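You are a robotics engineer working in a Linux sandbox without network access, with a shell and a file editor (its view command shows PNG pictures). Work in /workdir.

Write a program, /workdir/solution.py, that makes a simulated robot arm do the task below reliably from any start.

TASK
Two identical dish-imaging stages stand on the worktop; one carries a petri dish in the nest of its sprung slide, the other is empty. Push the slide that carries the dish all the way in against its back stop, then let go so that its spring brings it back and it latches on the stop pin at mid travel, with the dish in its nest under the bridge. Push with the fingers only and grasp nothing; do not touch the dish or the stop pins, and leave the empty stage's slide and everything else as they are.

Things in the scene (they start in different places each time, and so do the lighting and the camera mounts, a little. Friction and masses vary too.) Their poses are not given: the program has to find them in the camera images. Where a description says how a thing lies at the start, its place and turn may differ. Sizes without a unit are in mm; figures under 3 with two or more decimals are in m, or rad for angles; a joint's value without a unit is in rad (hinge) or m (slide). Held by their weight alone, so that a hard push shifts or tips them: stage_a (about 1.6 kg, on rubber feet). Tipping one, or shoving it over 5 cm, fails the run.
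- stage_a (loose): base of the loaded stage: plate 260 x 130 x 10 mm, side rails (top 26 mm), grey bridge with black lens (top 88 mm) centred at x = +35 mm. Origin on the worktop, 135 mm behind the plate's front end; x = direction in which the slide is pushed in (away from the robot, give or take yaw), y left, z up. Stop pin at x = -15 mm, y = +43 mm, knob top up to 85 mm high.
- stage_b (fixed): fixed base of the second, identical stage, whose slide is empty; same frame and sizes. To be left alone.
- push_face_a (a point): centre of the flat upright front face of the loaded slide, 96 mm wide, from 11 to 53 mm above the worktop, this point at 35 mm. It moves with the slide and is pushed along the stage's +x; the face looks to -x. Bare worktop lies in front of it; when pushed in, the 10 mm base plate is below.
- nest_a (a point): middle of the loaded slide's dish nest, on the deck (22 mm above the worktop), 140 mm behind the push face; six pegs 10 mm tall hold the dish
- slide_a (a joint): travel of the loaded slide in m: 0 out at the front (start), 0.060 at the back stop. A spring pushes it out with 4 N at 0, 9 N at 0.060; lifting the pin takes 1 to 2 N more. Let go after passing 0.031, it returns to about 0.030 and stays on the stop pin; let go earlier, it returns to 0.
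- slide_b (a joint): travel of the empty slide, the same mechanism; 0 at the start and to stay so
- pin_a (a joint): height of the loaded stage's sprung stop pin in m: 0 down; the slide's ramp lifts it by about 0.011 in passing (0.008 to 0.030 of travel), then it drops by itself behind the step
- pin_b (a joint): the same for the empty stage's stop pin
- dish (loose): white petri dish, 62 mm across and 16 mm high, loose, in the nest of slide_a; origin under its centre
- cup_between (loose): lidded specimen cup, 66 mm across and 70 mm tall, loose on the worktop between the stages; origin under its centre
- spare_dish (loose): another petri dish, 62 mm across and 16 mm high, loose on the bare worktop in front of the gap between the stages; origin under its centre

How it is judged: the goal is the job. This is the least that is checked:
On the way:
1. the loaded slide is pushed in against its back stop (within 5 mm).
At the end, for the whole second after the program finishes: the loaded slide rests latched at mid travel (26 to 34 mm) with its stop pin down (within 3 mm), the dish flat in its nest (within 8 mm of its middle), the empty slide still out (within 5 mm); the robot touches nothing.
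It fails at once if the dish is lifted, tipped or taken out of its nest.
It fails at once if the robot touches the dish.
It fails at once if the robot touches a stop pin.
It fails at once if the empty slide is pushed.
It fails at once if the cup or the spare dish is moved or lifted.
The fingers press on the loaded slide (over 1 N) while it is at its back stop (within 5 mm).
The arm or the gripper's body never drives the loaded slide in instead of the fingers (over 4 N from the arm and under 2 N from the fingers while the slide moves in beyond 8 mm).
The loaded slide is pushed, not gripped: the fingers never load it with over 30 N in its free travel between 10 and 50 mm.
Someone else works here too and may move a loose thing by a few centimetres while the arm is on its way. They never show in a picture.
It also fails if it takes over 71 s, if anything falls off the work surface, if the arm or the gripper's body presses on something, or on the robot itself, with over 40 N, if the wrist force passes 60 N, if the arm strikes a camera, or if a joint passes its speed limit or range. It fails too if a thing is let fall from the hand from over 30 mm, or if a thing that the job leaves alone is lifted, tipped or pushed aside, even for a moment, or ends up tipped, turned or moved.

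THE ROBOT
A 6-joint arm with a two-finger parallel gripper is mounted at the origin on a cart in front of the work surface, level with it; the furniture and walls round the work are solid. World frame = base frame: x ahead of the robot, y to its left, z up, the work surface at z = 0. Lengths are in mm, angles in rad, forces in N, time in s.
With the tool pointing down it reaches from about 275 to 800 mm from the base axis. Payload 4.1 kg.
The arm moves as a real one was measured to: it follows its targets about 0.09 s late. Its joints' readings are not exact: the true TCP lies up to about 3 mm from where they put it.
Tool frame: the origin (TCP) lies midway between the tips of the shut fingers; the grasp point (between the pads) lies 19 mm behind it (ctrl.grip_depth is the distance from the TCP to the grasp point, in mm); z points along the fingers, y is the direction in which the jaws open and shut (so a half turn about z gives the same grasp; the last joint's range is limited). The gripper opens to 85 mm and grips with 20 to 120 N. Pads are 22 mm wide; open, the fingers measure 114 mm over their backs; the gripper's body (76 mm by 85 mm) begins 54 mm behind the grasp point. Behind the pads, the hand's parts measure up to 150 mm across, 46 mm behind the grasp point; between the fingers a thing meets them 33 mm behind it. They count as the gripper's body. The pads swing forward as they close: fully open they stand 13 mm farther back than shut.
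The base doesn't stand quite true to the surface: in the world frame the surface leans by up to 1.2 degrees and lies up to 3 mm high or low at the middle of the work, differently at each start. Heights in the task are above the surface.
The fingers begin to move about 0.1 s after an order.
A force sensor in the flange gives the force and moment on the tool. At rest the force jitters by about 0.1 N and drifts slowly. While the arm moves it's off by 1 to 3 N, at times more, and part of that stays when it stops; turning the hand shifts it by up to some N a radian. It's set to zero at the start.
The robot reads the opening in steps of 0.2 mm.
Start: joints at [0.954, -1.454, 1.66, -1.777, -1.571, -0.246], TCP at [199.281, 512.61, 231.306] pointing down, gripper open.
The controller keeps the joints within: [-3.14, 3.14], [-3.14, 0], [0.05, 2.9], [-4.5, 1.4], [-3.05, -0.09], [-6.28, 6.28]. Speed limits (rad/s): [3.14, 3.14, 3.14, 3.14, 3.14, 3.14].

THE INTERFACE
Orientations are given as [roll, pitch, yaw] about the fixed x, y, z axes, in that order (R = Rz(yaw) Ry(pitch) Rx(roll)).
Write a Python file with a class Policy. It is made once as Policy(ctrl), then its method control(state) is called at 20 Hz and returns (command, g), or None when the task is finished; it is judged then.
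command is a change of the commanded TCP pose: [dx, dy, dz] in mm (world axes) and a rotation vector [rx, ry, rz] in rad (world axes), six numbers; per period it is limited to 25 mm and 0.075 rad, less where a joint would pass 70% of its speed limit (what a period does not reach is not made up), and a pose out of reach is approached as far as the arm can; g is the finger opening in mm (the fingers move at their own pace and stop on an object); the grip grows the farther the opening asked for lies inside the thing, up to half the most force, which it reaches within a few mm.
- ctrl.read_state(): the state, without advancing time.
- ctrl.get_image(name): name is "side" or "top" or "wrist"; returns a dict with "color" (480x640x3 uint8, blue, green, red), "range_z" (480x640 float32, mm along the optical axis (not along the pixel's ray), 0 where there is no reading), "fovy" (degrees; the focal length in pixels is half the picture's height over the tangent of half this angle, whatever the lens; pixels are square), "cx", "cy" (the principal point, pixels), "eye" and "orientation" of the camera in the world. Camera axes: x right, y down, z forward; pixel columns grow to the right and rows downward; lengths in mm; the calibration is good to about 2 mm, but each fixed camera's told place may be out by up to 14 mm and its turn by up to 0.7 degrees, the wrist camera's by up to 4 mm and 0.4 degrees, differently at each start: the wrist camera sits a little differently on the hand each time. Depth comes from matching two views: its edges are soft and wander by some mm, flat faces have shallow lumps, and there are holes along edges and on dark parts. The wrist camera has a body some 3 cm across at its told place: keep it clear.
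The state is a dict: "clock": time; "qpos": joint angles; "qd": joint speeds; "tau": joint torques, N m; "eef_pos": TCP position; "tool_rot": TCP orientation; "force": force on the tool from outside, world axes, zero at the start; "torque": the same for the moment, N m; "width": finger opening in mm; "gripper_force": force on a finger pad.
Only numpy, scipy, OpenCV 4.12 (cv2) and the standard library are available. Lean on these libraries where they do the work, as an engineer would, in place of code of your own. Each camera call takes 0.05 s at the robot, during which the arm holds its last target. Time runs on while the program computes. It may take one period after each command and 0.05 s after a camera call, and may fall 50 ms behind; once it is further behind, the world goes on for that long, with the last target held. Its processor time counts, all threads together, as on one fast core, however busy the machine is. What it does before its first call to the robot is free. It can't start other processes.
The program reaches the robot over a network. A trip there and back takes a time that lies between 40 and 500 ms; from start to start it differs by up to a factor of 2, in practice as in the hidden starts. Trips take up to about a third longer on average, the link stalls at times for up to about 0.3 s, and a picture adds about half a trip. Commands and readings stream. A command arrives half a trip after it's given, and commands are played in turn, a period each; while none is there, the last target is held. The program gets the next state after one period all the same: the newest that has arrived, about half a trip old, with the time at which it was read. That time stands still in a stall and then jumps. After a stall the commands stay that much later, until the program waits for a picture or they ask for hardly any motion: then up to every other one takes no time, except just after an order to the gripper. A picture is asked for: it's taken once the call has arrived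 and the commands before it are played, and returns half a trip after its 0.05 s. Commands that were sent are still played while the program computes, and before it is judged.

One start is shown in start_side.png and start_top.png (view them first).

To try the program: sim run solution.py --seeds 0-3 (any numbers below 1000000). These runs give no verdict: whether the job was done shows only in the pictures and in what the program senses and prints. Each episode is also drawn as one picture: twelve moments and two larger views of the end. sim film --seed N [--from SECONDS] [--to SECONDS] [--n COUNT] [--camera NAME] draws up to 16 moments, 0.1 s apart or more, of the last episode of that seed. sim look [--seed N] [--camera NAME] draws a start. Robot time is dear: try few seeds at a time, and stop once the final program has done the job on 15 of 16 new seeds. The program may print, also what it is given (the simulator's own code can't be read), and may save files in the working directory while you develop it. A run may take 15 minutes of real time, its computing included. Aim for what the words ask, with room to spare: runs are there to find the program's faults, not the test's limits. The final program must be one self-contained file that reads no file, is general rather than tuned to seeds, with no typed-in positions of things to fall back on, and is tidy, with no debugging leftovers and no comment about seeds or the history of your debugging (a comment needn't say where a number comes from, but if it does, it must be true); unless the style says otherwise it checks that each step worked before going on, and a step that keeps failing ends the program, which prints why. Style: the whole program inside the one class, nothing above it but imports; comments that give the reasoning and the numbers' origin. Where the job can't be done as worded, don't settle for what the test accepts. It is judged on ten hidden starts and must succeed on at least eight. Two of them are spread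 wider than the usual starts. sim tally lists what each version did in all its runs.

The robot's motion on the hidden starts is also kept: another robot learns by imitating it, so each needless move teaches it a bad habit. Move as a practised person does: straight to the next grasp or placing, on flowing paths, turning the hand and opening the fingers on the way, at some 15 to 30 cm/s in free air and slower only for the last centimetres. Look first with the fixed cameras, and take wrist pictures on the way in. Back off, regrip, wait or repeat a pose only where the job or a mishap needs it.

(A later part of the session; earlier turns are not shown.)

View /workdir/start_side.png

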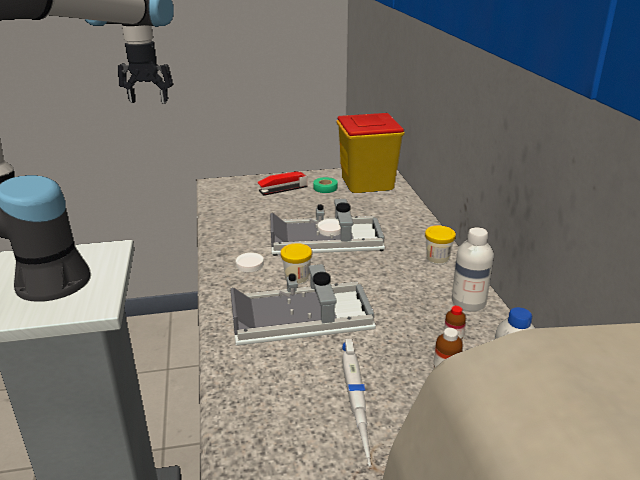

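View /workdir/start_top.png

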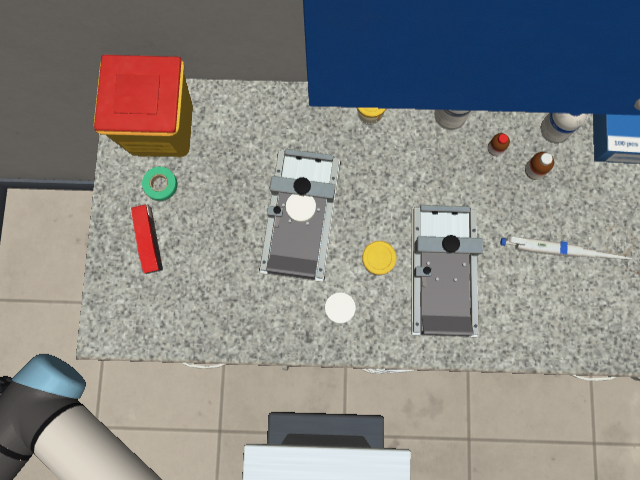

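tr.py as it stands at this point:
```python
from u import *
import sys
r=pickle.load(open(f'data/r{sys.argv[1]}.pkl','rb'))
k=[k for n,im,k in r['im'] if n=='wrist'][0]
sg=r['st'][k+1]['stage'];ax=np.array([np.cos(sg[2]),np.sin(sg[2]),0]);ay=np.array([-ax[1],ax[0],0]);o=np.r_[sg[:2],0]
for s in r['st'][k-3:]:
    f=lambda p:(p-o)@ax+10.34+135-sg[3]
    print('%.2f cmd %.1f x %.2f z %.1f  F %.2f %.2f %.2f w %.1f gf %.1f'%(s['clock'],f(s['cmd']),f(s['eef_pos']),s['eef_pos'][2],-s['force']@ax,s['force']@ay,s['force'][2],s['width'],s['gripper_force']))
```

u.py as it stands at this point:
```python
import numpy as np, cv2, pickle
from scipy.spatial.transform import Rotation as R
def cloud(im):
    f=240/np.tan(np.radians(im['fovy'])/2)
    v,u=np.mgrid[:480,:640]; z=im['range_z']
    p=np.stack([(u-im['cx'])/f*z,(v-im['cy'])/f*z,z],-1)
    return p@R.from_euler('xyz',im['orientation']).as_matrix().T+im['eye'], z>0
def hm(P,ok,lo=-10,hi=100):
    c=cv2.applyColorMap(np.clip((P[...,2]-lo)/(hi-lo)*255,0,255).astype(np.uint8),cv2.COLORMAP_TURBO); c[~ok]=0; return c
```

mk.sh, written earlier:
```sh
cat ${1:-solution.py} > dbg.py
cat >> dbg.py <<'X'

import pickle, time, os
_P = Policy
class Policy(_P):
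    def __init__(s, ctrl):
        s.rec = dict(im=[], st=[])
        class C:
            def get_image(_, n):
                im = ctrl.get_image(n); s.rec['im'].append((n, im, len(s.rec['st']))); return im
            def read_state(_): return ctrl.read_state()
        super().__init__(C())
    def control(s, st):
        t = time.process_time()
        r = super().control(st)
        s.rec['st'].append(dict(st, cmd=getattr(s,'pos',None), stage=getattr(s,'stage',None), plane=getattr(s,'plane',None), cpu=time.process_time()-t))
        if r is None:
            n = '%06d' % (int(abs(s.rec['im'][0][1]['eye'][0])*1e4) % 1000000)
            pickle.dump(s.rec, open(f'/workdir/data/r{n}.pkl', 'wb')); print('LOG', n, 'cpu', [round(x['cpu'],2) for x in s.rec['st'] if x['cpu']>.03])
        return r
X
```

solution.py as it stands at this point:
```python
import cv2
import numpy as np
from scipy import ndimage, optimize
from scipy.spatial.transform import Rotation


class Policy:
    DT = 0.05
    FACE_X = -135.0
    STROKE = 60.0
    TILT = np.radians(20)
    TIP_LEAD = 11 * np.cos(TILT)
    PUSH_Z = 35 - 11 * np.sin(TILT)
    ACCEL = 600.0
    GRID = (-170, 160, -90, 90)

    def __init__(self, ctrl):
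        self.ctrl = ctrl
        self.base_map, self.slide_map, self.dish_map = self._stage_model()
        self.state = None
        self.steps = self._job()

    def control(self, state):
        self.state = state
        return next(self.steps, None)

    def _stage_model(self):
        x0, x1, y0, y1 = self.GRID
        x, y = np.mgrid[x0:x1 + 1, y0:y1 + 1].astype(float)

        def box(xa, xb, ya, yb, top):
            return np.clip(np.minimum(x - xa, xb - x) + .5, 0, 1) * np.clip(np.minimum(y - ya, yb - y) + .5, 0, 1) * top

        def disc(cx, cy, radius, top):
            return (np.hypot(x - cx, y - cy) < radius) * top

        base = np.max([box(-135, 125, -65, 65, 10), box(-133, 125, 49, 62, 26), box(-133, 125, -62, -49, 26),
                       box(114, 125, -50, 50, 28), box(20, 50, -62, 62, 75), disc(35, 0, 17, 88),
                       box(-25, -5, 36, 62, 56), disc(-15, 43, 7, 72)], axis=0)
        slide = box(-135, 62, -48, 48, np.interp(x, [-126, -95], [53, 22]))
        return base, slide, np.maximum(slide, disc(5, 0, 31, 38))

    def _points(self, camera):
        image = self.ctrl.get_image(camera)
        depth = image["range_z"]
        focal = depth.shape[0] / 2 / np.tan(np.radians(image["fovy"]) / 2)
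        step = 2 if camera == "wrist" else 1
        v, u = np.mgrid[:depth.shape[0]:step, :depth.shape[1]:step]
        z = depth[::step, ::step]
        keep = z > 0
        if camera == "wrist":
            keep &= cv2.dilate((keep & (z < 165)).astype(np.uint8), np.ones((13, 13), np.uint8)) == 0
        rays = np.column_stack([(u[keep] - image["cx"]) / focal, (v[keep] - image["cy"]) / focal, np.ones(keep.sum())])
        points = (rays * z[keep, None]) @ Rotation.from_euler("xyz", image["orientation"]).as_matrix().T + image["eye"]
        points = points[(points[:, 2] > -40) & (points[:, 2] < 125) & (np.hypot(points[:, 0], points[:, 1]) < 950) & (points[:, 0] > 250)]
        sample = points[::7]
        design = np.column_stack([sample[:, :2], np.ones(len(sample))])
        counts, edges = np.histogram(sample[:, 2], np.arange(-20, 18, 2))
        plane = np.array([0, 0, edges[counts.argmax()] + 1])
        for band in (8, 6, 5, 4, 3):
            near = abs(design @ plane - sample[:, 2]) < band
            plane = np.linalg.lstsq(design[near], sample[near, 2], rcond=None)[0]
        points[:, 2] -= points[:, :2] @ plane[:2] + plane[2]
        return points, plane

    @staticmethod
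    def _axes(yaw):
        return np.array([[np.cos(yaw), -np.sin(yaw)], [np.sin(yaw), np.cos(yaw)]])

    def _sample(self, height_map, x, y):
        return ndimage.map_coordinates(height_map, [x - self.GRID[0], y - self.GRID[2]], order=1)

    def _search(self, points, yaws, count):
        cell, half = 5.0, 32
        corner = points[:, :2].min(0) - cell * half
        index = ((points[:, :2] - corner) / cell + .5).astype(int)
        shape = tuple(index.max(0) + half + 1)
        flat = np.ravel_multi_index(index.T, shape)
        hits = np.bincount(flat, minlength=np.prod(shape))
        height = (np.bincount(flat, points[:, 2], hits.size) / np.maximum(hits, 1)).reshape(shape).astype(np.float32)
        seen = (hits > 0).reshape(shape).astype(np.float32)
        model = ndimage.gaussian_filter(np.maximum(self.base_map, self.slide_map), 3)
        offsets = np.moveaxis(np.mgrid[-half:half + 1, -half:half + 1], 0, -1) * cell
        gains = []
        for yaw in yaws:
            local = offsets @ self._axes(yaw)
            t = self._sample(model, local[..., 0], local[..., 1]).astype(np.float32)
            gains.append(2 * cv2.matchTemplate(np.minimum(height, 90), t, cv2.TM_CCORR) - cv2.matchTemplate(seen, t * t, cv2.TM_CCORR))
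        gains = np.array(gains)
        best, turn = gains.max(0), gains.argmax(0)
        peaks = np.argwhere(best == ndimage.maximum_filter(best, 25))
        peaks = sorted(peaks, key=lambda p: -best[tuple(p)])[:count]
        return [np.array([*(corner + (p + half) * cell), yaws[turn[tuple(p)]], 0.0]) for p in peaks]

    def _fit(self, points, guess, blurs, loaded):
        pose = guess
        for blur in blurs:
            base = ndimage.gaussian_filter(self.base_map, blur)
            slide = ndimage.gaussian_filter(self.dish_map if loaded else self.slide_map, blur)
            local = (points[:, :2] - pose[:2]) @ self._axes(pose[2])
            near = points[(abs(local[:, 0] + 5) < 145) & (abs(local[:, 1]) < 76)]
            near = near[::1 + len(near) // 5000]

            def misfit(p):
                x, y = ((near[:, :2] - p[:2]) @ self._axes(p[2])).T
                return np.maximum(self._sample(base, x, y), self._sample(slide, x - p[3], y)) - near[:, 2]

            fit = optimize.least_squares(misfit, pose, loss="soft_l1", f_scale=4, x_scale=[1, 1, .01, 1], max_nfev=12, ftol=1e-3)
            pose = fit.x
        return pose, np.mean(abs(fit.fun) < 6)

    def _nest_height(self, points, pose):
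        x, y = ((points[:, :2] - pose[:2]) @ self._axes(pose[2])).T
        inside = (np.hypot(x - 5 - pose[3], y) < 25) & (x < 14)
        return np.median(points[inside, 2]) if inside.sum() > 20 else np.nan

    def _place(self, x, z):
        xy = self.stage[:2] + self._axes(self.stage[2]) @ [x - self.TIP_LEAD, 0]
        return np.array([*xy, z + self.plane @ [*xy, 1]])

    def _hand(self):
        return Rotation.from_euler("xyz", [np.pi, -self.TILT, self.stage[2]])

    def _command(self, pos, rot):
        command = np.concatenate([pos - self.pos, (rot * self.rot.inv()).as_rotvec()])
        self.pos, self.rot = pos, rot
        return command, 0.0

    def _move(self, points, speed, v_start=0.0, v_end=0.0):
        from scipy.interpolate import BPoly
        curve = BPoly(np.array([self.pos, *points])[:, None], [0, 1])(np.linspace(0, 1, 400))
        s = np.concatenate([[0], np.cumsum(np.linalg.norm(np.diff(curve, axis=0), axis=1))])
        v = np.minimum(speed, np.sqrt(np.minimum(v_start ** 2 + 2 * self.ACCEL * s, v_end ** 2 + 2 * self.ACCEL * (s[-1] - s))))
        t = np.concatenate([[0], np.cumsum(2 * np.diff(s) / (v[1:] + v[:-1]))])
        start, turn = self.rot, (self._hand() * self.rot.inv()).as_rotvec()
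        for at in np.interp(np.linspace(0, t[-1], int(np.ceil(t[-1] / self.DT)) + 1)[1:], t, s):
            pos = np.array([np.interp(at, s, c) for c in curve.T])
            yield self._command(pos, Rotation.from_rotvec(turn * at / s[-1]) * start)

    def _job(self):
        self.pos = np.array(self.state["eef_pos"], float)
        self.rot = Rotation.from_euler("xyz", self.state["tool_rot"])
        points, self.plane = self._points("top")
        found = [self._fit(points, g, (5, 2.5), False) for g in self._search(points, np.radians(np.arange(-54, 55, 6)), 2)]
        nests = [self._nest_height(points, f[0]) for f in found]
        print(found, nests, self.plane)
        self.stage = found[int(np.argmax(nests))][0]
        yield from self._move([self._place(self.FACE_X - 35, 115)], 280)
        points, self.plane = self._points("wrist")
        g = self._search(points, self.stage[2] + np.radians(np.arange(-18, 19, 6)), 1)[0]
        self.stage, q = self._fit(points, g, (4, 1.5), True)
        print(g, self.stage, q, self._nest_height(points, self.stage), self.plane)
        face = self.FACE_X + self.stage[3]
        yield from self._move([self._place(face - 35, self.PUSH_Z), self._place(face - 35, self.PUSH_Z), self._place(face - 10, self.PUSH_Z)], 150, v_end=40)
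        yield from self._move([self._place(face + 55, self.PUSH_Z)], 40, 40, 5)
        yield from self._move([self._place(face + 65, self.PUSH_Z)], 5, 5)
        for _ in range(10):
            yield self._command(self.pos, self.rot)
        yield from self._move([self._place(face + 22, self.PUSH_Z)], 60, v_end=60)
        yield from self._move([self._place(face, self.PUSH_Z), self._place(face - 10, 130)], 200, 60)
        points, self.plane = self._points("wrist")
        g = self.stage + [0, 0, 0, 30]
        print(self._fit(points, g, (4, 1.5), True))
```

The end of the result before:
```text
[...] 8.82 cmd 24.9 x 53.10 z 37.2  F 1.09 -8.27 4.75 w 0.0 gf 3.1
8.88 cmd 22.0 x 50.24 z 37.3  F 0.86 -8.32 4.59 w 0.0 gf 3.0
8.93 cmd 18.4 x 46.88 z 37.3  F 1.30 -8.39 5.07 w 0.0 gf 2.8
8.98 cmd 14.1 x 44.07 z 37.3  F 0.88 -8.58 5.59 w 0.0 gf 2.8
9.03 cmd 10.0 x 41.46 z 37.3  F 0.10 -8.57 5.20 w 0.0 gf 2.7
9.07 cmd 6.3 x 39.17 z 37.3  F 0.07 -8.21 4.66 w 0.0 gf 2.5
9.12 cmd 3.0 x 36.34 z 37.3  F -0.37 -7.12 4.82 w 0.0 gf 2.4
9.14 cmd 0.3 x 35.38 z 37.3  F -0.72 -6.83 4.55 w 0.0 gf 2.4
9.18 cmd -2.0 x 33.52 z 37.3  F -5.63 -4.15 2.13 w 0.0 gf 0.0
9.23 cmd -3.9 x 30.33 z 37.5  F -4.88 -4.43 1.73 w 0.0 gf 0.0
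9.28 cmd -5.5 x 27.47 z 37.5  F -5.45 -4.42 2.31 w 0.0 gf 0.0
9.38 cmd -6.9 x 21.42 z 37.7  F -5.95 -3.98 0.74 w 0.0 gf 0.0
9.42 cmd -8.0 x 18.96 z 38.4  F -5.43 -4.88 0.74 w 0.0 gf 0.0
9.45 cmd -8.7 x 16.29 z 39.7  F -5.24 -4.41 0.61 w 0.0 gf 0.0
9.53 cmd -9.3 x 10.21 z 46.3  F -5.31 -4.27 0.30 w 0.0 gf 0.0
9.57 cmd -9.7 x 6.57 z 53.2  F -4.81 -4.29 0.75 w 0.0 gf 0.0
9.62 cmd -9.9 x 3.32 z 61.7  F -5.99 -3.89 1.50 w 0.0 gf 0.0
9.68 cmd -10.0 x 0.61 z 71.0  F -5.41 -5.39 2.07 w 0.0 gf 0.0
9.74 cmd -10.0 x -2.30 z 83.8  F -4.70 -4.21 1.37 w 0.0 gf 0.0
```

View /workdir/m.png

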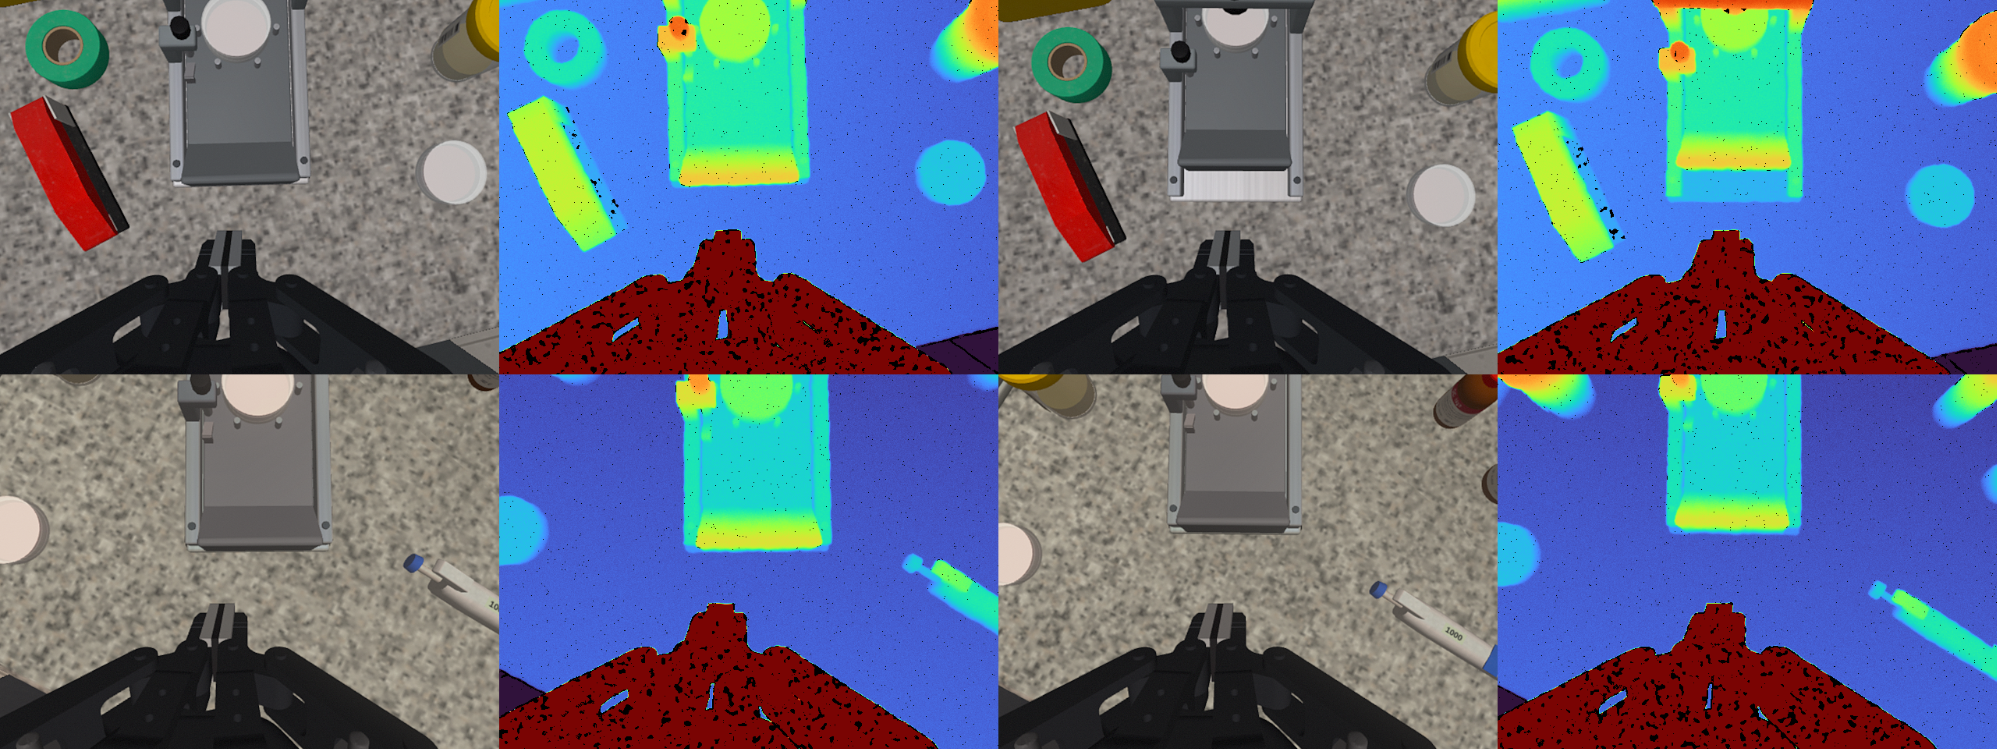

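```bash
cd /workdir; python3 tr.py 068314 | sed -n '22,150p' | awk 'NR<55||NR%3==0'; sim film --seed 1 --from 6 --to 10.5 --n 12 --camera wrist
```

```text
5.32 cmd -6.1 x -33.48 z 66.6  F 3.39 1.22 -0.92 w 0.0 gf 0.0
5.37 cmd -4.2 x -33.39 z 61.4  F 3.33 0.98 0.47 w 0.0 gf 0.0
5.42 cmd -2.2 x -33.08 z 55.3  F 3.38 0.38 -0.82 w 0.0 gf 0.0
5.47 cmd -0.3 x -32.33 z 48.5  F 3.97 0.85 -0.65 w 0.0 gf 0.0
5.53 cmd 1.7 x -30.02 z 41.0  F 3.83 0.24 -1.20 w 0.0 gf 0.0
5.58 cmd 3.6 x -25.91 z 36.2  F 3.53 0.13 -1.83 w 0.0 gf 0.0
5.62 cmd 5.5 x -21.66 z 34.1  F 3.59 1.14 -1.74 w 0.0 gf 0.0
5.67 cmd 7.5 x -16.78 z 33.0  F 2.98 0.38 -1.29 w 0.0 gf 0.0
5.73 cmd 9.4 x -11.91 z 32.7  F 2.75 1.23 -0.41 w 0.0 gf 0.0
5.78 cmd 11.4 x -9.74 z 32.7  F 3.15 0.87 -0.71 w 0.0 gf 0.0
5.83 cmd 13.3 x -7.60 z 32.7  F 3.45 0.27 -0.88 w 0.0 gf 0.0
5.89 cmd 15.2 x -4.96 z 32.7  F 3.59 1.13 -1.24 w 0.0 gf 0.0
5.94 cmd 17.2 x -3.00 z 32.6  F 3.62 1.24 -0.74 w 0.0 gf 0.0
5.98 cmd 19.1 x -1.40 z 32.6  F 4.74 1.11 -0.89 w 0.0 gf 0.0
6.03 cmd 21.1 x 0.55 z 32.6  F 3.77 0.39 -0.27 w 0.0 gf 0.0
6.07 cmd 23.0 x 1.83 z 32.6  F 2.94 0.46 -0.59 w 0.0 gf 0.0
6.12 cmd 25.0 x 3.78 z 32.6  F 8.29 1.31 -0.10 w 0.0 gf 2.7
6.18 cmd 26.9 x 6.07 z 32.4  F 9.10 1.89 1.38 w -0.0 gf 2.7
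6.22 cmd 28.8 x 7.32 z 32.4  F 9.11 2.35 1.73 w -0.0 gf 2.8
6.25 cmd 30.8 x 8.62 z 32.4  F 9.04 2.46 1.77 w -0.0 gf 2.8
6.30 cmd 32.7 x 10.51 z 32.4  F 9.34 2.11 0.96 w -0.0 gf 2.9
6.38 cmd 34.7 x 13.26 z 32.3  F 11.07 2.69 2.22 w -0.0 gf 3.6
6.42 cmd 36.6 x 15.17 z 32.3  F 13.02 2.91 3.58 w -0.0 gf 5.1
6.47 cmd 38.5 x 17.12 z 32.2  F 9.87 1.52 1.74 w -0.0 gf 3.9
6.53 cmd 40.5 x 19.08 z 32.2  F 11.28 0.99 2.39 w -0.0 gf 4.2
6.58 cmd 42.4 x 21.03 z 32.2  F 10.69 2.00 2.17 w -0.0 gf 4.0
6.62 cmd 44.4 x 22.63 z 32.2  F 10.82 1.34 1.78 w -0.0 gf 3.9
6.67 cmd 46.3 x 24.44 z 32.1  F 13.44 1.19 4.15 w -0.0 gf 5.2
6.73 cmd 48.3 x 27.09 z 32.2  F 12.53 0.60 2.38 w -0.0 gf 4.5
6.77 cmd 50.2 x 28.35 z 32.1  F 11.92 0.45 2.55 w -0.0 gf 4.4
6.82 cmd 52.1 x 30.12 z 32.1  F 11.98 1.19 1.88 w -0.0 gf 4.6
6.89 cmd 54.1 x 32.86 z 32.1  F 11.77 0.71 1.93 w -0.0 gf 4.3
6.94 cmd 55.0 x 34.61 z 32.0  F 11.62 1.11 2.54 w -0.0 gf 4.6
6.97 cmd 55.2 x 35.86 z 32.0  F 11.83 1.07 2.64 w -0.0 gf 4.5
7.03 cmd 55.5 x 37.76 z 32.0  F 11.98 0.58 2.56 w -0.0 gf 4.5
7.08 cmd 55.7 x 40.03 z 31.9  F 12.40 0.44 2.51 w -0.0 gf 4.5
7.12 cmd 56.0 x 41.63 z 31.9  F 12.58 0.91 2.91 w -0.0 gf 4.5
7.17 cmd 56.2 x 43.58 z 31.9  F 12.59 1.13 2.04 w -0.0 gf 4.5
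7.22 cmd 56.5 x 45.21 z 31.9  F 12.23 0.99 2.35 w -0.0 gf 4.5
7.27 cmd 56.7 x 47.14 z 31.8  F 12.67 0.42 2.29 w -0.0 gf 4.5
7.32 cmd 57.0 x 49.10 z 31.8  F 12.84 0.69 2.86 w -0.0 gf 4.5
7.37 cmd 57.2 x 51.02 z 31.8  F 12.79 0.62 3.09 w -0.0 gf 4.5
7.40 cmd 57.4 x 52.24 z 31.8  F 11.53 0.36 2.25 w -0.0 gf 4.2
7.45 cmd 57.7 x 53.61 z 31.8  F 11.53 0.95 2.06 w -0.0 gf 4.2
7.54 cmd 57.9 x 54.65 z 31.7  F 12.85 1.30 2.55 w -0.0 gf 4.5
7.59 cmd 58.2 x 54.93 z 31.7  F 12.79 1.24 2.58 w -0.0 gf 4.5
7.64 cmd 58.4 x 55.17 z 31.7  F 12.67 1.03 2.62 w -0.0 gf 4.5
7.68 cmd 58.7 x 55.38 z 31.7  F 12.58 0.82 2.78 w -0.0 gf 4.5
7.73 cmd 58.9 x 55.62 z 31.7  F 12.32 1.19 2.86 w -0.0 gf 4.5
7.75 cmd 59.2 x 55.69 z 31.7  F 12.52 0.64 3.02 w -0.0 gf 4.5
7.77 cmd 59.4 x 55.78 z 31.7  F 12.32 1.00 3.00 w -0.0 gf 4.5
7.82 cmd 59.6 x 56.01 z 31.7  F 12.44 0.98 3.25 w -0.0 gf 4.5
7.92 cmd 59.9 x 56.54 z 31.7  F 12.59 0.78 2.76 w -0.0 gf 4.5
7.97 cmd 60.1 x 56.75 z 31.7  F 12.04 0.34 2.92 w -0.0 gf 4.5
8.12 cmd 60.9 x 57.48 z 31.7  F 12.45 0.68 3.34 w -0.0 gf 4.5
8.27 cmd 61.6 x 58.22 z 31.7  F 12.38 0.88 2.69 w -0.0 gf 4.5
8.40 cmd 62.3 x 58.87 z 31.7  F 12.18 0.64 3.11 w -0.0 gf 4.5
8.57 cmd 63.1 x 59.68 z 31.7  F 12.71 0.90 2.90 w -0.0 gf 4.5
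8.72 cmd 63.8 x 60.42 z 31.7  F 12.69 1.03 2.77 w -0.0 gf 4.5
8.88 cmd 64.5 x 61.19 z 31.7  F 12.69 1.04 3.19 w -0.0 gf 4.5
9.03 cmd 65.0 x 61.92 z 31.7  F 12.58 0.87 2.61 w -0.0 gf 4.5
9.18 cmd 65.0 x 62.67 z 31.7  F 12.44 0.48 2.94 w -0.0 gf 4.5
9.33 cmd 65.0 x 63.44 z 31.6  F 12.36 1.13 2.97 w -0.0 gf 4.5
9.46 cmd 65.0 x 64.03 z 31.6  F 12.36 0.80 2.35 w -0.0 gf 4.5
9.64 cmd 59.4 x 64.35 z 31.6  F 12.24 0.76 2.87 w -0.0 gf 4.5
9.78 cmd 50.8 x 64.36 z 31.6  F 12.14 0.77 2.73 w -0.0 gf 4.5
9.93 cmd 42.1 x 64.37 z 31.6  F 11.98 1.08 2.98 w -0.0 gf 4.5
10.07 cmd 33.5 x 62.68 z 31.7  F 6.64 -1.01 0.48 w 0.0 gf 2.2
10.22 cmd 24.9 x 55.05 z 31.7  F 9.35 0.39 0.60 w -0.0 gf 3.2
10.38 cmd 14.1 x 46.91 z 31.9  F 4.98 0.73 -0.11 w -0.0 gf 1.2
10.53 cmd 3.0 x 38.49 z 32.1  F 2.60 1.00 -1.31 w 0.0 gf 0.0
10.62 cmd -3.9 x 33.72 z 32.1  F 2.00 0.35 -1.36 w 0.0 gf 0.0
10.83 cmd -7.9 x 20.86 z 32.7  F 2.06 1.24 -1.55 w 0.0 gf 0.0
10.99 cmd -9.7 x 8.46 z 44.5  F 2.54 0.28 -1.95 w 0.0 gf 0.0
11.13 cmd -10.0 x -0.17 z 69.2  F 3.33 0.74 -1.53 w 0.0 gf 0.0
picture: /workdir/pics/part_0_1.png
```

View /workdir/pics/part_0_1.png

```bash
cd /workdir; python3 -c "
from u import *
o=[]
for n in ('953083','068314'):
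  r=pickle.load(open(f'data/r{n}.pkl','rb'))
  o.append(np.hstack([cv2.resize(im['color'][:280,190:440],None,fx=3,fy=3,interpolation=cv2.INTER_CUBIC) for nm,im,k in r['im'][1:]]))
cv2.imwrite('m.png',np.vstack(o))"
```

View /workdir/m.png

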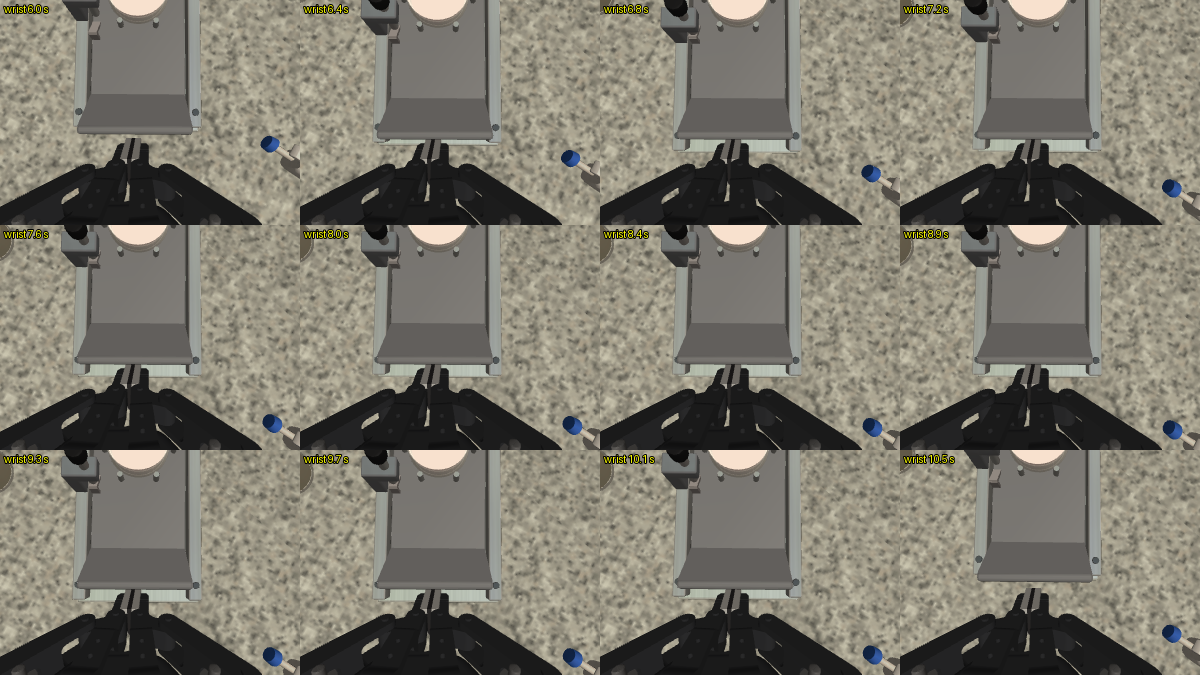

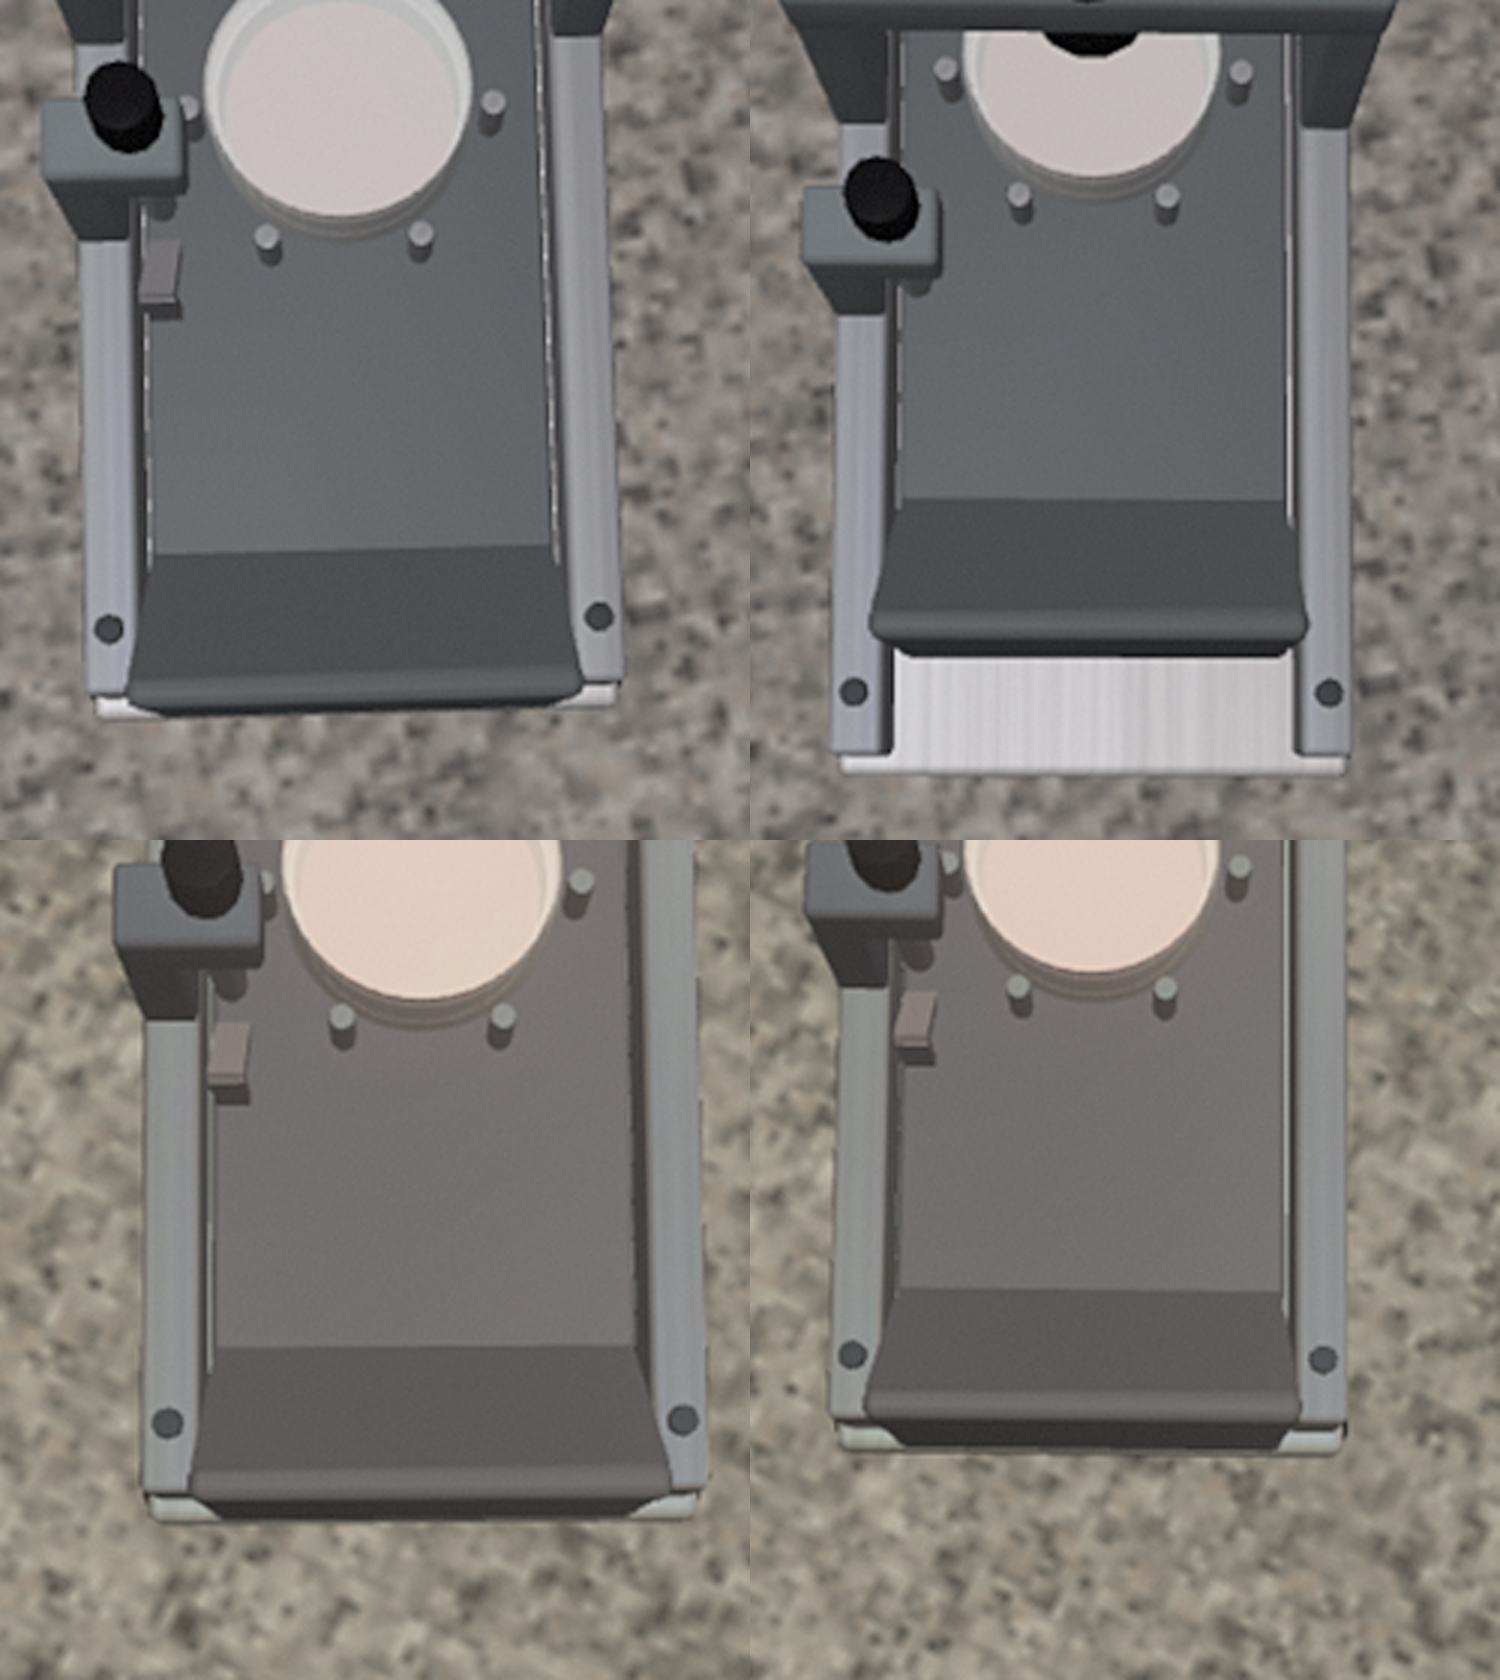

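```bash
cd /workdir; python3 - <<'E'
s=open('solution.py').read()
a=s.index("        yield from self._move([self._place(face - 35, self.PUSH_Z)")
b=s.index("        for _ in range(10):")
s=s[:a]+'''        yield from self._move([self._place(face - 35, 42), self._place(face - 35, 42), self._place(face - 5, 42)], 150, v_end=25)
        yield from self._move([self._place(face + 60, 23)], 25, 25, 5)
        yield from self._move([self._place(face + 68, 22)], 5, 5)
'''+s[b:]
s=s.replace("face + 22, self.PUSH_Z","face + 22, 24")
open('e1.py','w').write(s)
E
sh mk.sh e1.py; sim run dbg.py --seeds 1;python3 tr.py 068314 | sed -n '30,190p' | awk 'NR%2==0'
```

```text
seed 1: ran (13.95 s, 0.09 s of it while the program computed)
  peaks (forces smoothed over 0.04 s; joint_speed as a share of its limit): {'wrist_N': 21.68, 'joint_speed': 0.3}
  printed:
    [(array([ 6.20673134e+02, -1.35666196e+02,  4.67485772e-01, -3.73587584e+00]), np.float64(0.7474929803449659)), (array([ 5.91118891e+02,  1.62548587e+02, -4.78382603e-02,  2.29946430e-01]), np.float64(0.7840472673559823))] [np.float64(39.797336006770124), np.float64(20.835479326095008)] [-0.01791346  0.00790988  2.78083324]
    [ 6.26670978e+02 -1.51419978e+02  4.67485772e-01  0.00000000e+00] [ 6.27232816e+02 -1.50497167e+02  4.81776122e-01 -1.60693284e+00] 0.8801810385898047 38.82760211314869 [-1.40287991e-02 -3.87846596e-03  7.47937460e+00]
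    (array([ 6.29573914e+02, -1.50370335e+02,  4.73425153e-01,  2.89018370e+01]), np.float64(0.7689085408424482))
    LOG 068314 cpu [0.17, 0.05, 0.04]
seed 1 drawn, picture: /workdir/pics/film_9_1.png
1 run
5.78 cmd 9.3 x -3.53 z 42.9  F 3.39 0.90 -0.53 w 0.0 gf 0.0
5.89 cmd 11.6 x -0.72 z 42.1  F 3.65 1.01 -1.09 w 0.0 gf 0.0
5.98 cmd 14.0 x 1.45 z 41.4  F 4.59 1.12 -0.77 w 0.0 gf 0.0
6.07 cmd 16.4 x 3.43 z 40.8  F 3.11 0.58 -0.58 w 0.0 gf 0.0
6.18 cmd 18.8 x 6.02 z 40.1  F 8.71 2.03 4.32 w -0.0 gf 2.5
6.25 cmd 21.1 x 7.59 z 39.7  F 8.68 2.25 4.93 w -0.0 gf 2.6
6.38 cmd 23.5 x 10.52 z 38.9  F 9.34 1.67 4.68 w -0.0 gf 2.7
6.47 cmd 25.9 x 12.79 z 38.2  F 10.60 1.55 7.26 w -0.0 gf 4.1
6.58 cmd 28.3 x 15.18 z 37.5  F 10.26 1.24 7.00 w 0.0 gf 3.8
6.67 cmd 30.6 x 17.34 z 36.9  F 10.16 0.84 7.30 w 0.0 gf 3.4
6.77 cmd 33.0 x 19.68 z 36.2  F 10.32 0.16 6.86 w 0.0 gf 3.4
6.89 cmd 35.4 x 22.39 z 35.4  F 10.38 0.67 6.97 w 0.0 gf 3.6
6.97 cmd 37.8 x 24.18 z 34.8  F 15.24 2.09 11.72 w -0.0 gf 6.1
7.08 cmd 40.1 x 26.75 z 34.1  F 14.61 0.79 11.30 w 0.0 gf 5.9
7.17 cmd 42.5 x 29.04 z 33.4  F 10.13 -0.40 5.02 w 0.0 gf 3.2
7.27 cmd 44.9 x 31.25 z 32.6  F 9.95 -0.39 5.82 w 0.0 gf 3.2
7.37 cmd 47.3 x 33.65 z 31.8  F 11.17 0.77 7.49 w -0.0 gf 3.6
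7.45 cmd 49.6 x 35.58 z 31.3  F 10.96 1.24 7.01 w -0.0 gf 3.7
7.59 cmd 52.0 x 38.95 z 30.3  F 11.11 0.89 7.35 w -0.0 gf 3.9
7.68 cmd 54.4 x 41.13 z 29.6  F 10.88 0.02 7.55 w -0.0 gf 3.9
7.75 cmd 56.8 x 42.69 z 29.2  F 10.93 -0.12 8.40 w -0.0 gf 4.0
7.82 cmd 59.1 x 44.26 z 28.7  F 11.27 0.55 8.69 w -0.0 gf 4.1
7.97 cmd 60.2 x 47.82 z 27.6  F 11.16 -0.31 8.48 w 0.0 gf 4.2
8.08 cmd 60.7 x 50.58 z 26.8  F 11.53 0.49 8.70 w 0.0 gf 4.3
8.17 cmd 61.2 x 52.57 z 26.2  F 11.48 0.47 8.85 w 0.0 gf 4.4
8.27 cmd 61.7 x 54.93 z 25.5  F 12.53 0.93 8.17 w 0.0 gf 4.5
8.38 cmd 62.2 x 57.69 z 24.6  F 12.35 0.48 9.12 w 0.0 gf 4.6
8.45 cmd 62.7 x 59.04 z 24.2  F 11.94 0.54 7.92 w 0.0 gf 4.5
8.57 cmd 63.2 x 60.06 z 24.0  F 12.54 0.47 8.48 w 0.0 gf 4.5
8.67 cmd 63.6 x 60.58 z 23.9  F 12.54 1.03 9.25 w 0.0 gf 4.5
8.78 cmd 64.1 x 61.10 z 23.9  F 12.39 0.90 8.85 w 0.0 gf 4.5
8.88 cmd 64.6 x 61.59 z 23.8  F 12.41 0.78 9.18 w 0.0 gf 4.5
8.98 cmd 65.1 x 62.10 z 23.7  F 12.57 1.09 8.87 w 0.0 gf 4.5
9.07 cmd 65.6 x 62.54 z 23.6  F 12.70 0.50 8.80 w 0.0 gf 4.6
9.18 cmd 66.1 x 63.04 z 23.6  F 12.45 0.06 8.73 w 0.0 gf 4.6
9.28 cmd 66.6 x 63.56 z 23.5  F 12.29 0.95 9.37 w 0.0 gf 4.6
9.38 cmd 67.1 x 63.98 z 23.5  F 14.82 0.69 10.47 w 0.0 gf 5.6
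9.46 cmd 67.5 x 64.17 z 23.4  F 19.11 2.70 13.34 w -0.0 gf 7.9
9.59 cmd 68.0 x 64.85 z 23.4  F 16.80 2.09 13.03 w -0.0 gf 6.9
9.68 cmd 68.0 x 65.30 z 23.4  F 16.95 1.94 13.44 w -0.0 gf 7.0
9.78 cmd 68.0 x 65.78 z 23.3  F 17.40 1.86 14.08 w -0.0 gf 7.1
9.88 cmd 68.0 x 66.27 z 23.3  F 17.87 1.99 14.44 w -0.0 gf 7.2
9.98 cmd 68.0 x 66.76 z 23.3  F 18.10 2.12 14.60 w -0.0 gf 7.4
10.07 cmd 68.0 x 67.21 z 23.3  F 18.18 1.62 15.23 w -0.0 gf 7.5
10.17 cmd 65.2 x 67.43 z 23.3  F 18.17 1.71 15.66 w -0.0 gf 7.5
10.28 cmd 59.5 x 67.46 z 23.2  F 18.19 1.70 15.00 w -0.0 gf 7.5
10.38 cmd 53.7 x 67.45 z 23.2  F 18.09 1.55 15.33 w -0.0 gf 7.5
10.48 cmd 47.9 x 67.45 z 23.2  F 18.25 1.71 15.48 w -0.0 gf 7.5
10.55 cmd 42.2 x 67.46 z 23.2  F 17.90 1.59 15.38 w -0.0 gf 7.5
10.62 cmd 36.4 x 67.20 z 23.2  F 12.07 -0.71 9.23 w 0.0 gf 4.8
10.78 cmd 30.6 x 61.19 z 23.2  F 9.59 -1.86 4.89 w 0.0 gf 3.3
10.88 cmd 24.9 x 54.95 z 23.4  F 8.20 -2.80 2.45 w 0.0 gf 3.0
10.99 cmd 18.8 x 48.65 z 23.6  F 7.86 -2.87 0.48 w 0.0 gf 2.8
11.07 cmd 11.4 x 43.80 z 23.8  F 7.99 -2.65 -0.70 w 0.0 gf 2.6
11.18 cmd 4.5 x 37.49 z 24.0  F 7.48 -2.79 -2.63 w 0.0 gf 2.3
11.27 cmd -0.6 x 33.18 z 24.4  F 3.24 0.39 -1.23 w 0.0 gf 0.0
11.36 cmd -4.3 x 28.37 z 24.7  F 2.03 0.51 -0.95 w 0.0 gf 0.0
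11.43 cmd -7.1 x 24.11 z 25.0  F 3.25 0.50 -1.66 w 0.0 gf 0.0
11.57 cmd -8.8 x 15.26 z 30.3  F 2.63 0.43 -2.32 w 0.0 gf 0.0
11.64 cmd -9.7 x 9.83 z 38.4  F 3.28 0.17 -1.82 w 0.0 gf 0.0
11.74 cmd -10.0 x 3.44 z 54.5  F 2.71 0.24 -1.20 w 0.0 gf 0.0
```

```bash
cd /workdir; cat > meas2.py <<'E'
from u import *
import solution
for n,j,pose in (('068314',2,[629.57,-150.37,.47343]),('953083',2,[627,204,-.1865])):
    r=pickle.load(open(f'data/r{n}.pkl','rb'))
    class C:
        def get_image(s,_): return r['im'][j][1]
    p=solution.Policy(C());P,pl=p._points('wrist')
    pose,q=p._fit(P,np.r_[pose,30],(3,1.5),True);print(pose,q)
    L=np.c_[(P[:,:2]-pose[:2])@p._axes(pose[2]),P[:,2]]
    def prof(sel,ax,r): print(' '.join('%d:%.0f'%(x,np.median(L[m,2])) for x in r if (m:=sel&(abs(L[:,ax]-x)<1)).any()),'\n')
    prof(abs(L[:,1])<15,0,range(-143,40,2));prof(abs(L[:,0]+50)<10,1,range(-72,73,2));prof(abs(L[:,0]+15)<3,1,range(20,79,2));prof(abs(L[:,1]-43)<3,0,range(-40,10,2));prof(abs(L[:,1]-56)<2,0,list(range(-143,-125,2))+list(range(-40,30,2)));prof(abs(L[:,0]+100)<2,1,range(-72,73,2))
E
python3 meas2.py
```

```text
[ 6.29570837e+02 -1.50318571e+02  4.71686878e-01  2.89088524e+01] 0.7699443413729128
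-143:-0 -141:-0 -139:0 -137:-0 -135:5 -133:10 -131:11 -129:11 -127:10 -125:10 -123:11 -121:10 -119:10 -117:11 -115:10 -113:11 -111:11 -109:11 -107:11 -105:43 -103:53 -101:54 -99:53 -97:52 -95:50 -93:48 -91:46 -89:44 -87:42 -85:40 -83:38 -81:36 -79:34 -77:33 -75:30 -73:29 -71:27 -69:24 -67:23 -65:23 -63:23 -61:23 -59:23 -57:22 -55:22 -53:22 -51:22 -49:23 -47:22 -45:22 -43:23 -41:23 -39:22 -37:22 -35:23 -33:22 -31:23 -29:23 -27:23 -25:22 -23:23 -21:22 -19:22 -17:23 -15:22 -13:22 -11:23 -9:23 -7:22 -5:23 -3:22 -1:22 1:22 3:24 5:31 7:36 9:39 11:39 13:39 15:39 17:39 19:39 21:69 23:58 25:39 27:39 29:39 31:39 33:39 35:39 37:39 39:39 

-72:0 -70:-0 -68:1 -64:17 -62:22 -60:26 -58:26 -56:27 -54:26 -52:26 -50:22 -48:15 -46:22 -44:23 -42:22 -40:22 -38:22 -36:23 -34:22 -32:23 -30:22 -28:22 -26:23 -24:23 -22:22 -20:23 -18:23 -16:23 -14:22 -12:22 -10:22 -8:23 -6:23 -4:23 -2:23 0:23 2:23 4:22 6:22 8:23 10:23 12:23 14:22 16:22 18:23 20:22 22:22 24:22 26:22 28:22 30:23 32:22 34:22 36:23 38:22 40:23 42:23 44:22 46:23 48:21 50:21 52:26 54:27 56:27 58:26 60:27 62:26 64:23 66:17 68:12 70:7 72:0 

20:23 22:22 24:23 26:23 28:23 30:23 32:23 34:37 36:56 38:54 40:50 42:69 44:69 46:70 48:69 50:23 52:55 54:56 56:56 58:56 60:55 62:55 66:40 68:27 70:26 72:2 74:0 76:-0 78:-0 

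-40:23 -38:23 -36:22 -34:23 -32:23 -30:23 -28:23 -26:22 -24:52 -22:57 -20:59 -18:31 -16:69 -14:70 -12:70 -10:70 -8:68 -4:56 -2:58 8:33 

-143:0 -141:0 -139:-1 -137:0 -135:8 -133:10 -131:18 -129:26 -127:26 -40:26 -38:26 -36:26 -34:26 -32:26 -30:26 -28:26 -26:27 -24:42 -22:56 -20:56 -18:55 -16:56 -14:55 -12:56 -10:56 -8:55 -4:50 10:37 18:28 20:47 22:63 24:47 

-72:0 -70:1 -66:15 -64:18 -62:26 -60:27 -58:26 -56:26 -54:27 -52:26 -50:43 -46:53 -44:53 -42:53 -40:53 -38:53 -36:53 -34:53 -32:54 -30:53 -28:53 -26:54 -24:53 -22:54 -20:54 -18:54 -16:53 -14:53 -12:53 -10:53 -8:53 -6:54 -4:54 -2:53 0:52 2:54 4:53 6:54 8:54 10:53 12:54 14:54 16:53 18:53 20:53 22:53 24:53 26:53 28:53 30:53 32:53 34:53 36:53 38:54 40:54 42:54 44:53 46:53 50:41 52:31 56:27 58:27 60:27 62:26 64:24 70:4 72:1 

[ 6.26560485e+02  2.03015424e+02 -1.97107618e-01  3.00878819e+01] 0.7669881139268895
-143:0 -141:0 -139:0 -137:-0 -135:1 -133:8 -131:10 -129:11 -127:11 -125:10 -123:11 -121:10 -119:10 -117:10 -115:11 -113:11 -111:11 -109:10 -107:10 -105:27 -103:52 -101:53 -99:53 -97:52 -95:51 -93:48 -91:46 -89:45 -87:43 -85:41 -83:39 -81:37 -79:36 -77:33 -75:32 -73:30 -71:28 -69:26 -67:24 -65:22 -63:22 -61:23 -59:23 -57:22 -55:23 -53:22 -51:23 -49:23 -47:22 -45:22 -43:23 -41:22 -39:23 -37:23 -35:22 -33:23 -31:23 -29:22 -27:23 -25:23 -23:22 -21:22 -19:22 -17:22 -15:22 -13:23 -11:22 -9:22 -7:23 -5:22 -3:22 -1:23 1:23 3:22 5:30 7:31 9:38 11:39 13:39 15:39 17:39 19:39 21:71 23:61 25:39 27:39 29:39 31:39 33:39 35:39 37:39 39:39 

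-72:0 -70:-0 -68:1 -66:11 -64:14 -62:26 -60:26 -58:26 -56:27 -54:26 -52:26 -50:24 -48:18 -46:22 -44:22 -42:23 -40:23 -38:22 -36:23 -34:23 -32:22 -30:22 -28:22 -26:23 -24:22 -22:23 -20:23 -18:23 -16:23 -14:22 -12:22 -10:23 -8:22 -6:22 -4:22 -2:23 0:23 2:23 4:22 6:23 8:23 10:22 12:23 14:23 16:22 18:23 20:23 22:22 24:23 26:22 28:22 30:23 32:23 34:22 36:23 38:22 40:23 42:23 44:23 46:23 48:22 50:20 52:26 54:27 56:26 58:27 60:27 62:26 64:21 70:4 72:0 

20:23 22:23 24:22 26:22 28:23 30:22 32:23 34:37 36:58 38:56 40:32 42:69 44:69 46:70 48:69 50:64 52:28 54:56 56:56 58:56 60:55 62:55 68:26 70:8 72:2 74:0 76:0 78:-0 

-40:23 -38:23 -36:23 -34:23 -32:22 -30:22 -28:23 -26:23 -24:50 -22:54 -20:58 -18:31 -16:69 -14:69 -12:69 -10:69 -8:68 -6:65 2:48 4:48 6:38 8:30 

-143:-1 -141:0 -139:1 -137:-0 -135:4 -133:10 -131:10 -129:22 -127:27 -40:27 -38:27 -36:26 -34:26 -32:26 -30:26 -28:26 -26:26 -24:40 -22:54 -20:55 -18:56 -16:56 -14:56 -12:56 -10:55 -8:56 -4:51 2:45 6:42 12:34 18:27 20:72 22:67 24:45 

-72:-0 -70:0 -68:1 -64:22 -62:26 -60:26 -58:26 -56:27 -54:27 -52:28 -50:30 -48:51 -46:52 -44:53 -42:53 -40:53 -38:53 -36:53 -34:54 -32:54 -30:53 -28:53 -26:53 -24:54 -22:54 -20:54 -18:53 -16:53 -14:53 -12:53 -10:53 -8:53 -6:54 -4:53 -2:53 0:54 2:54 4:54 6:53 8:53 10:53 12:54 14:53 16:53 18:54 20:53 22:54 24:54 26:53 28:53 30:53 32:53 34:53 36:54 38:53 40:53 42:54 44:53 46:52 48:49 52:34 54:27 56:27 58:27 60:26 62:25 68:4 70:2 72:0
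```

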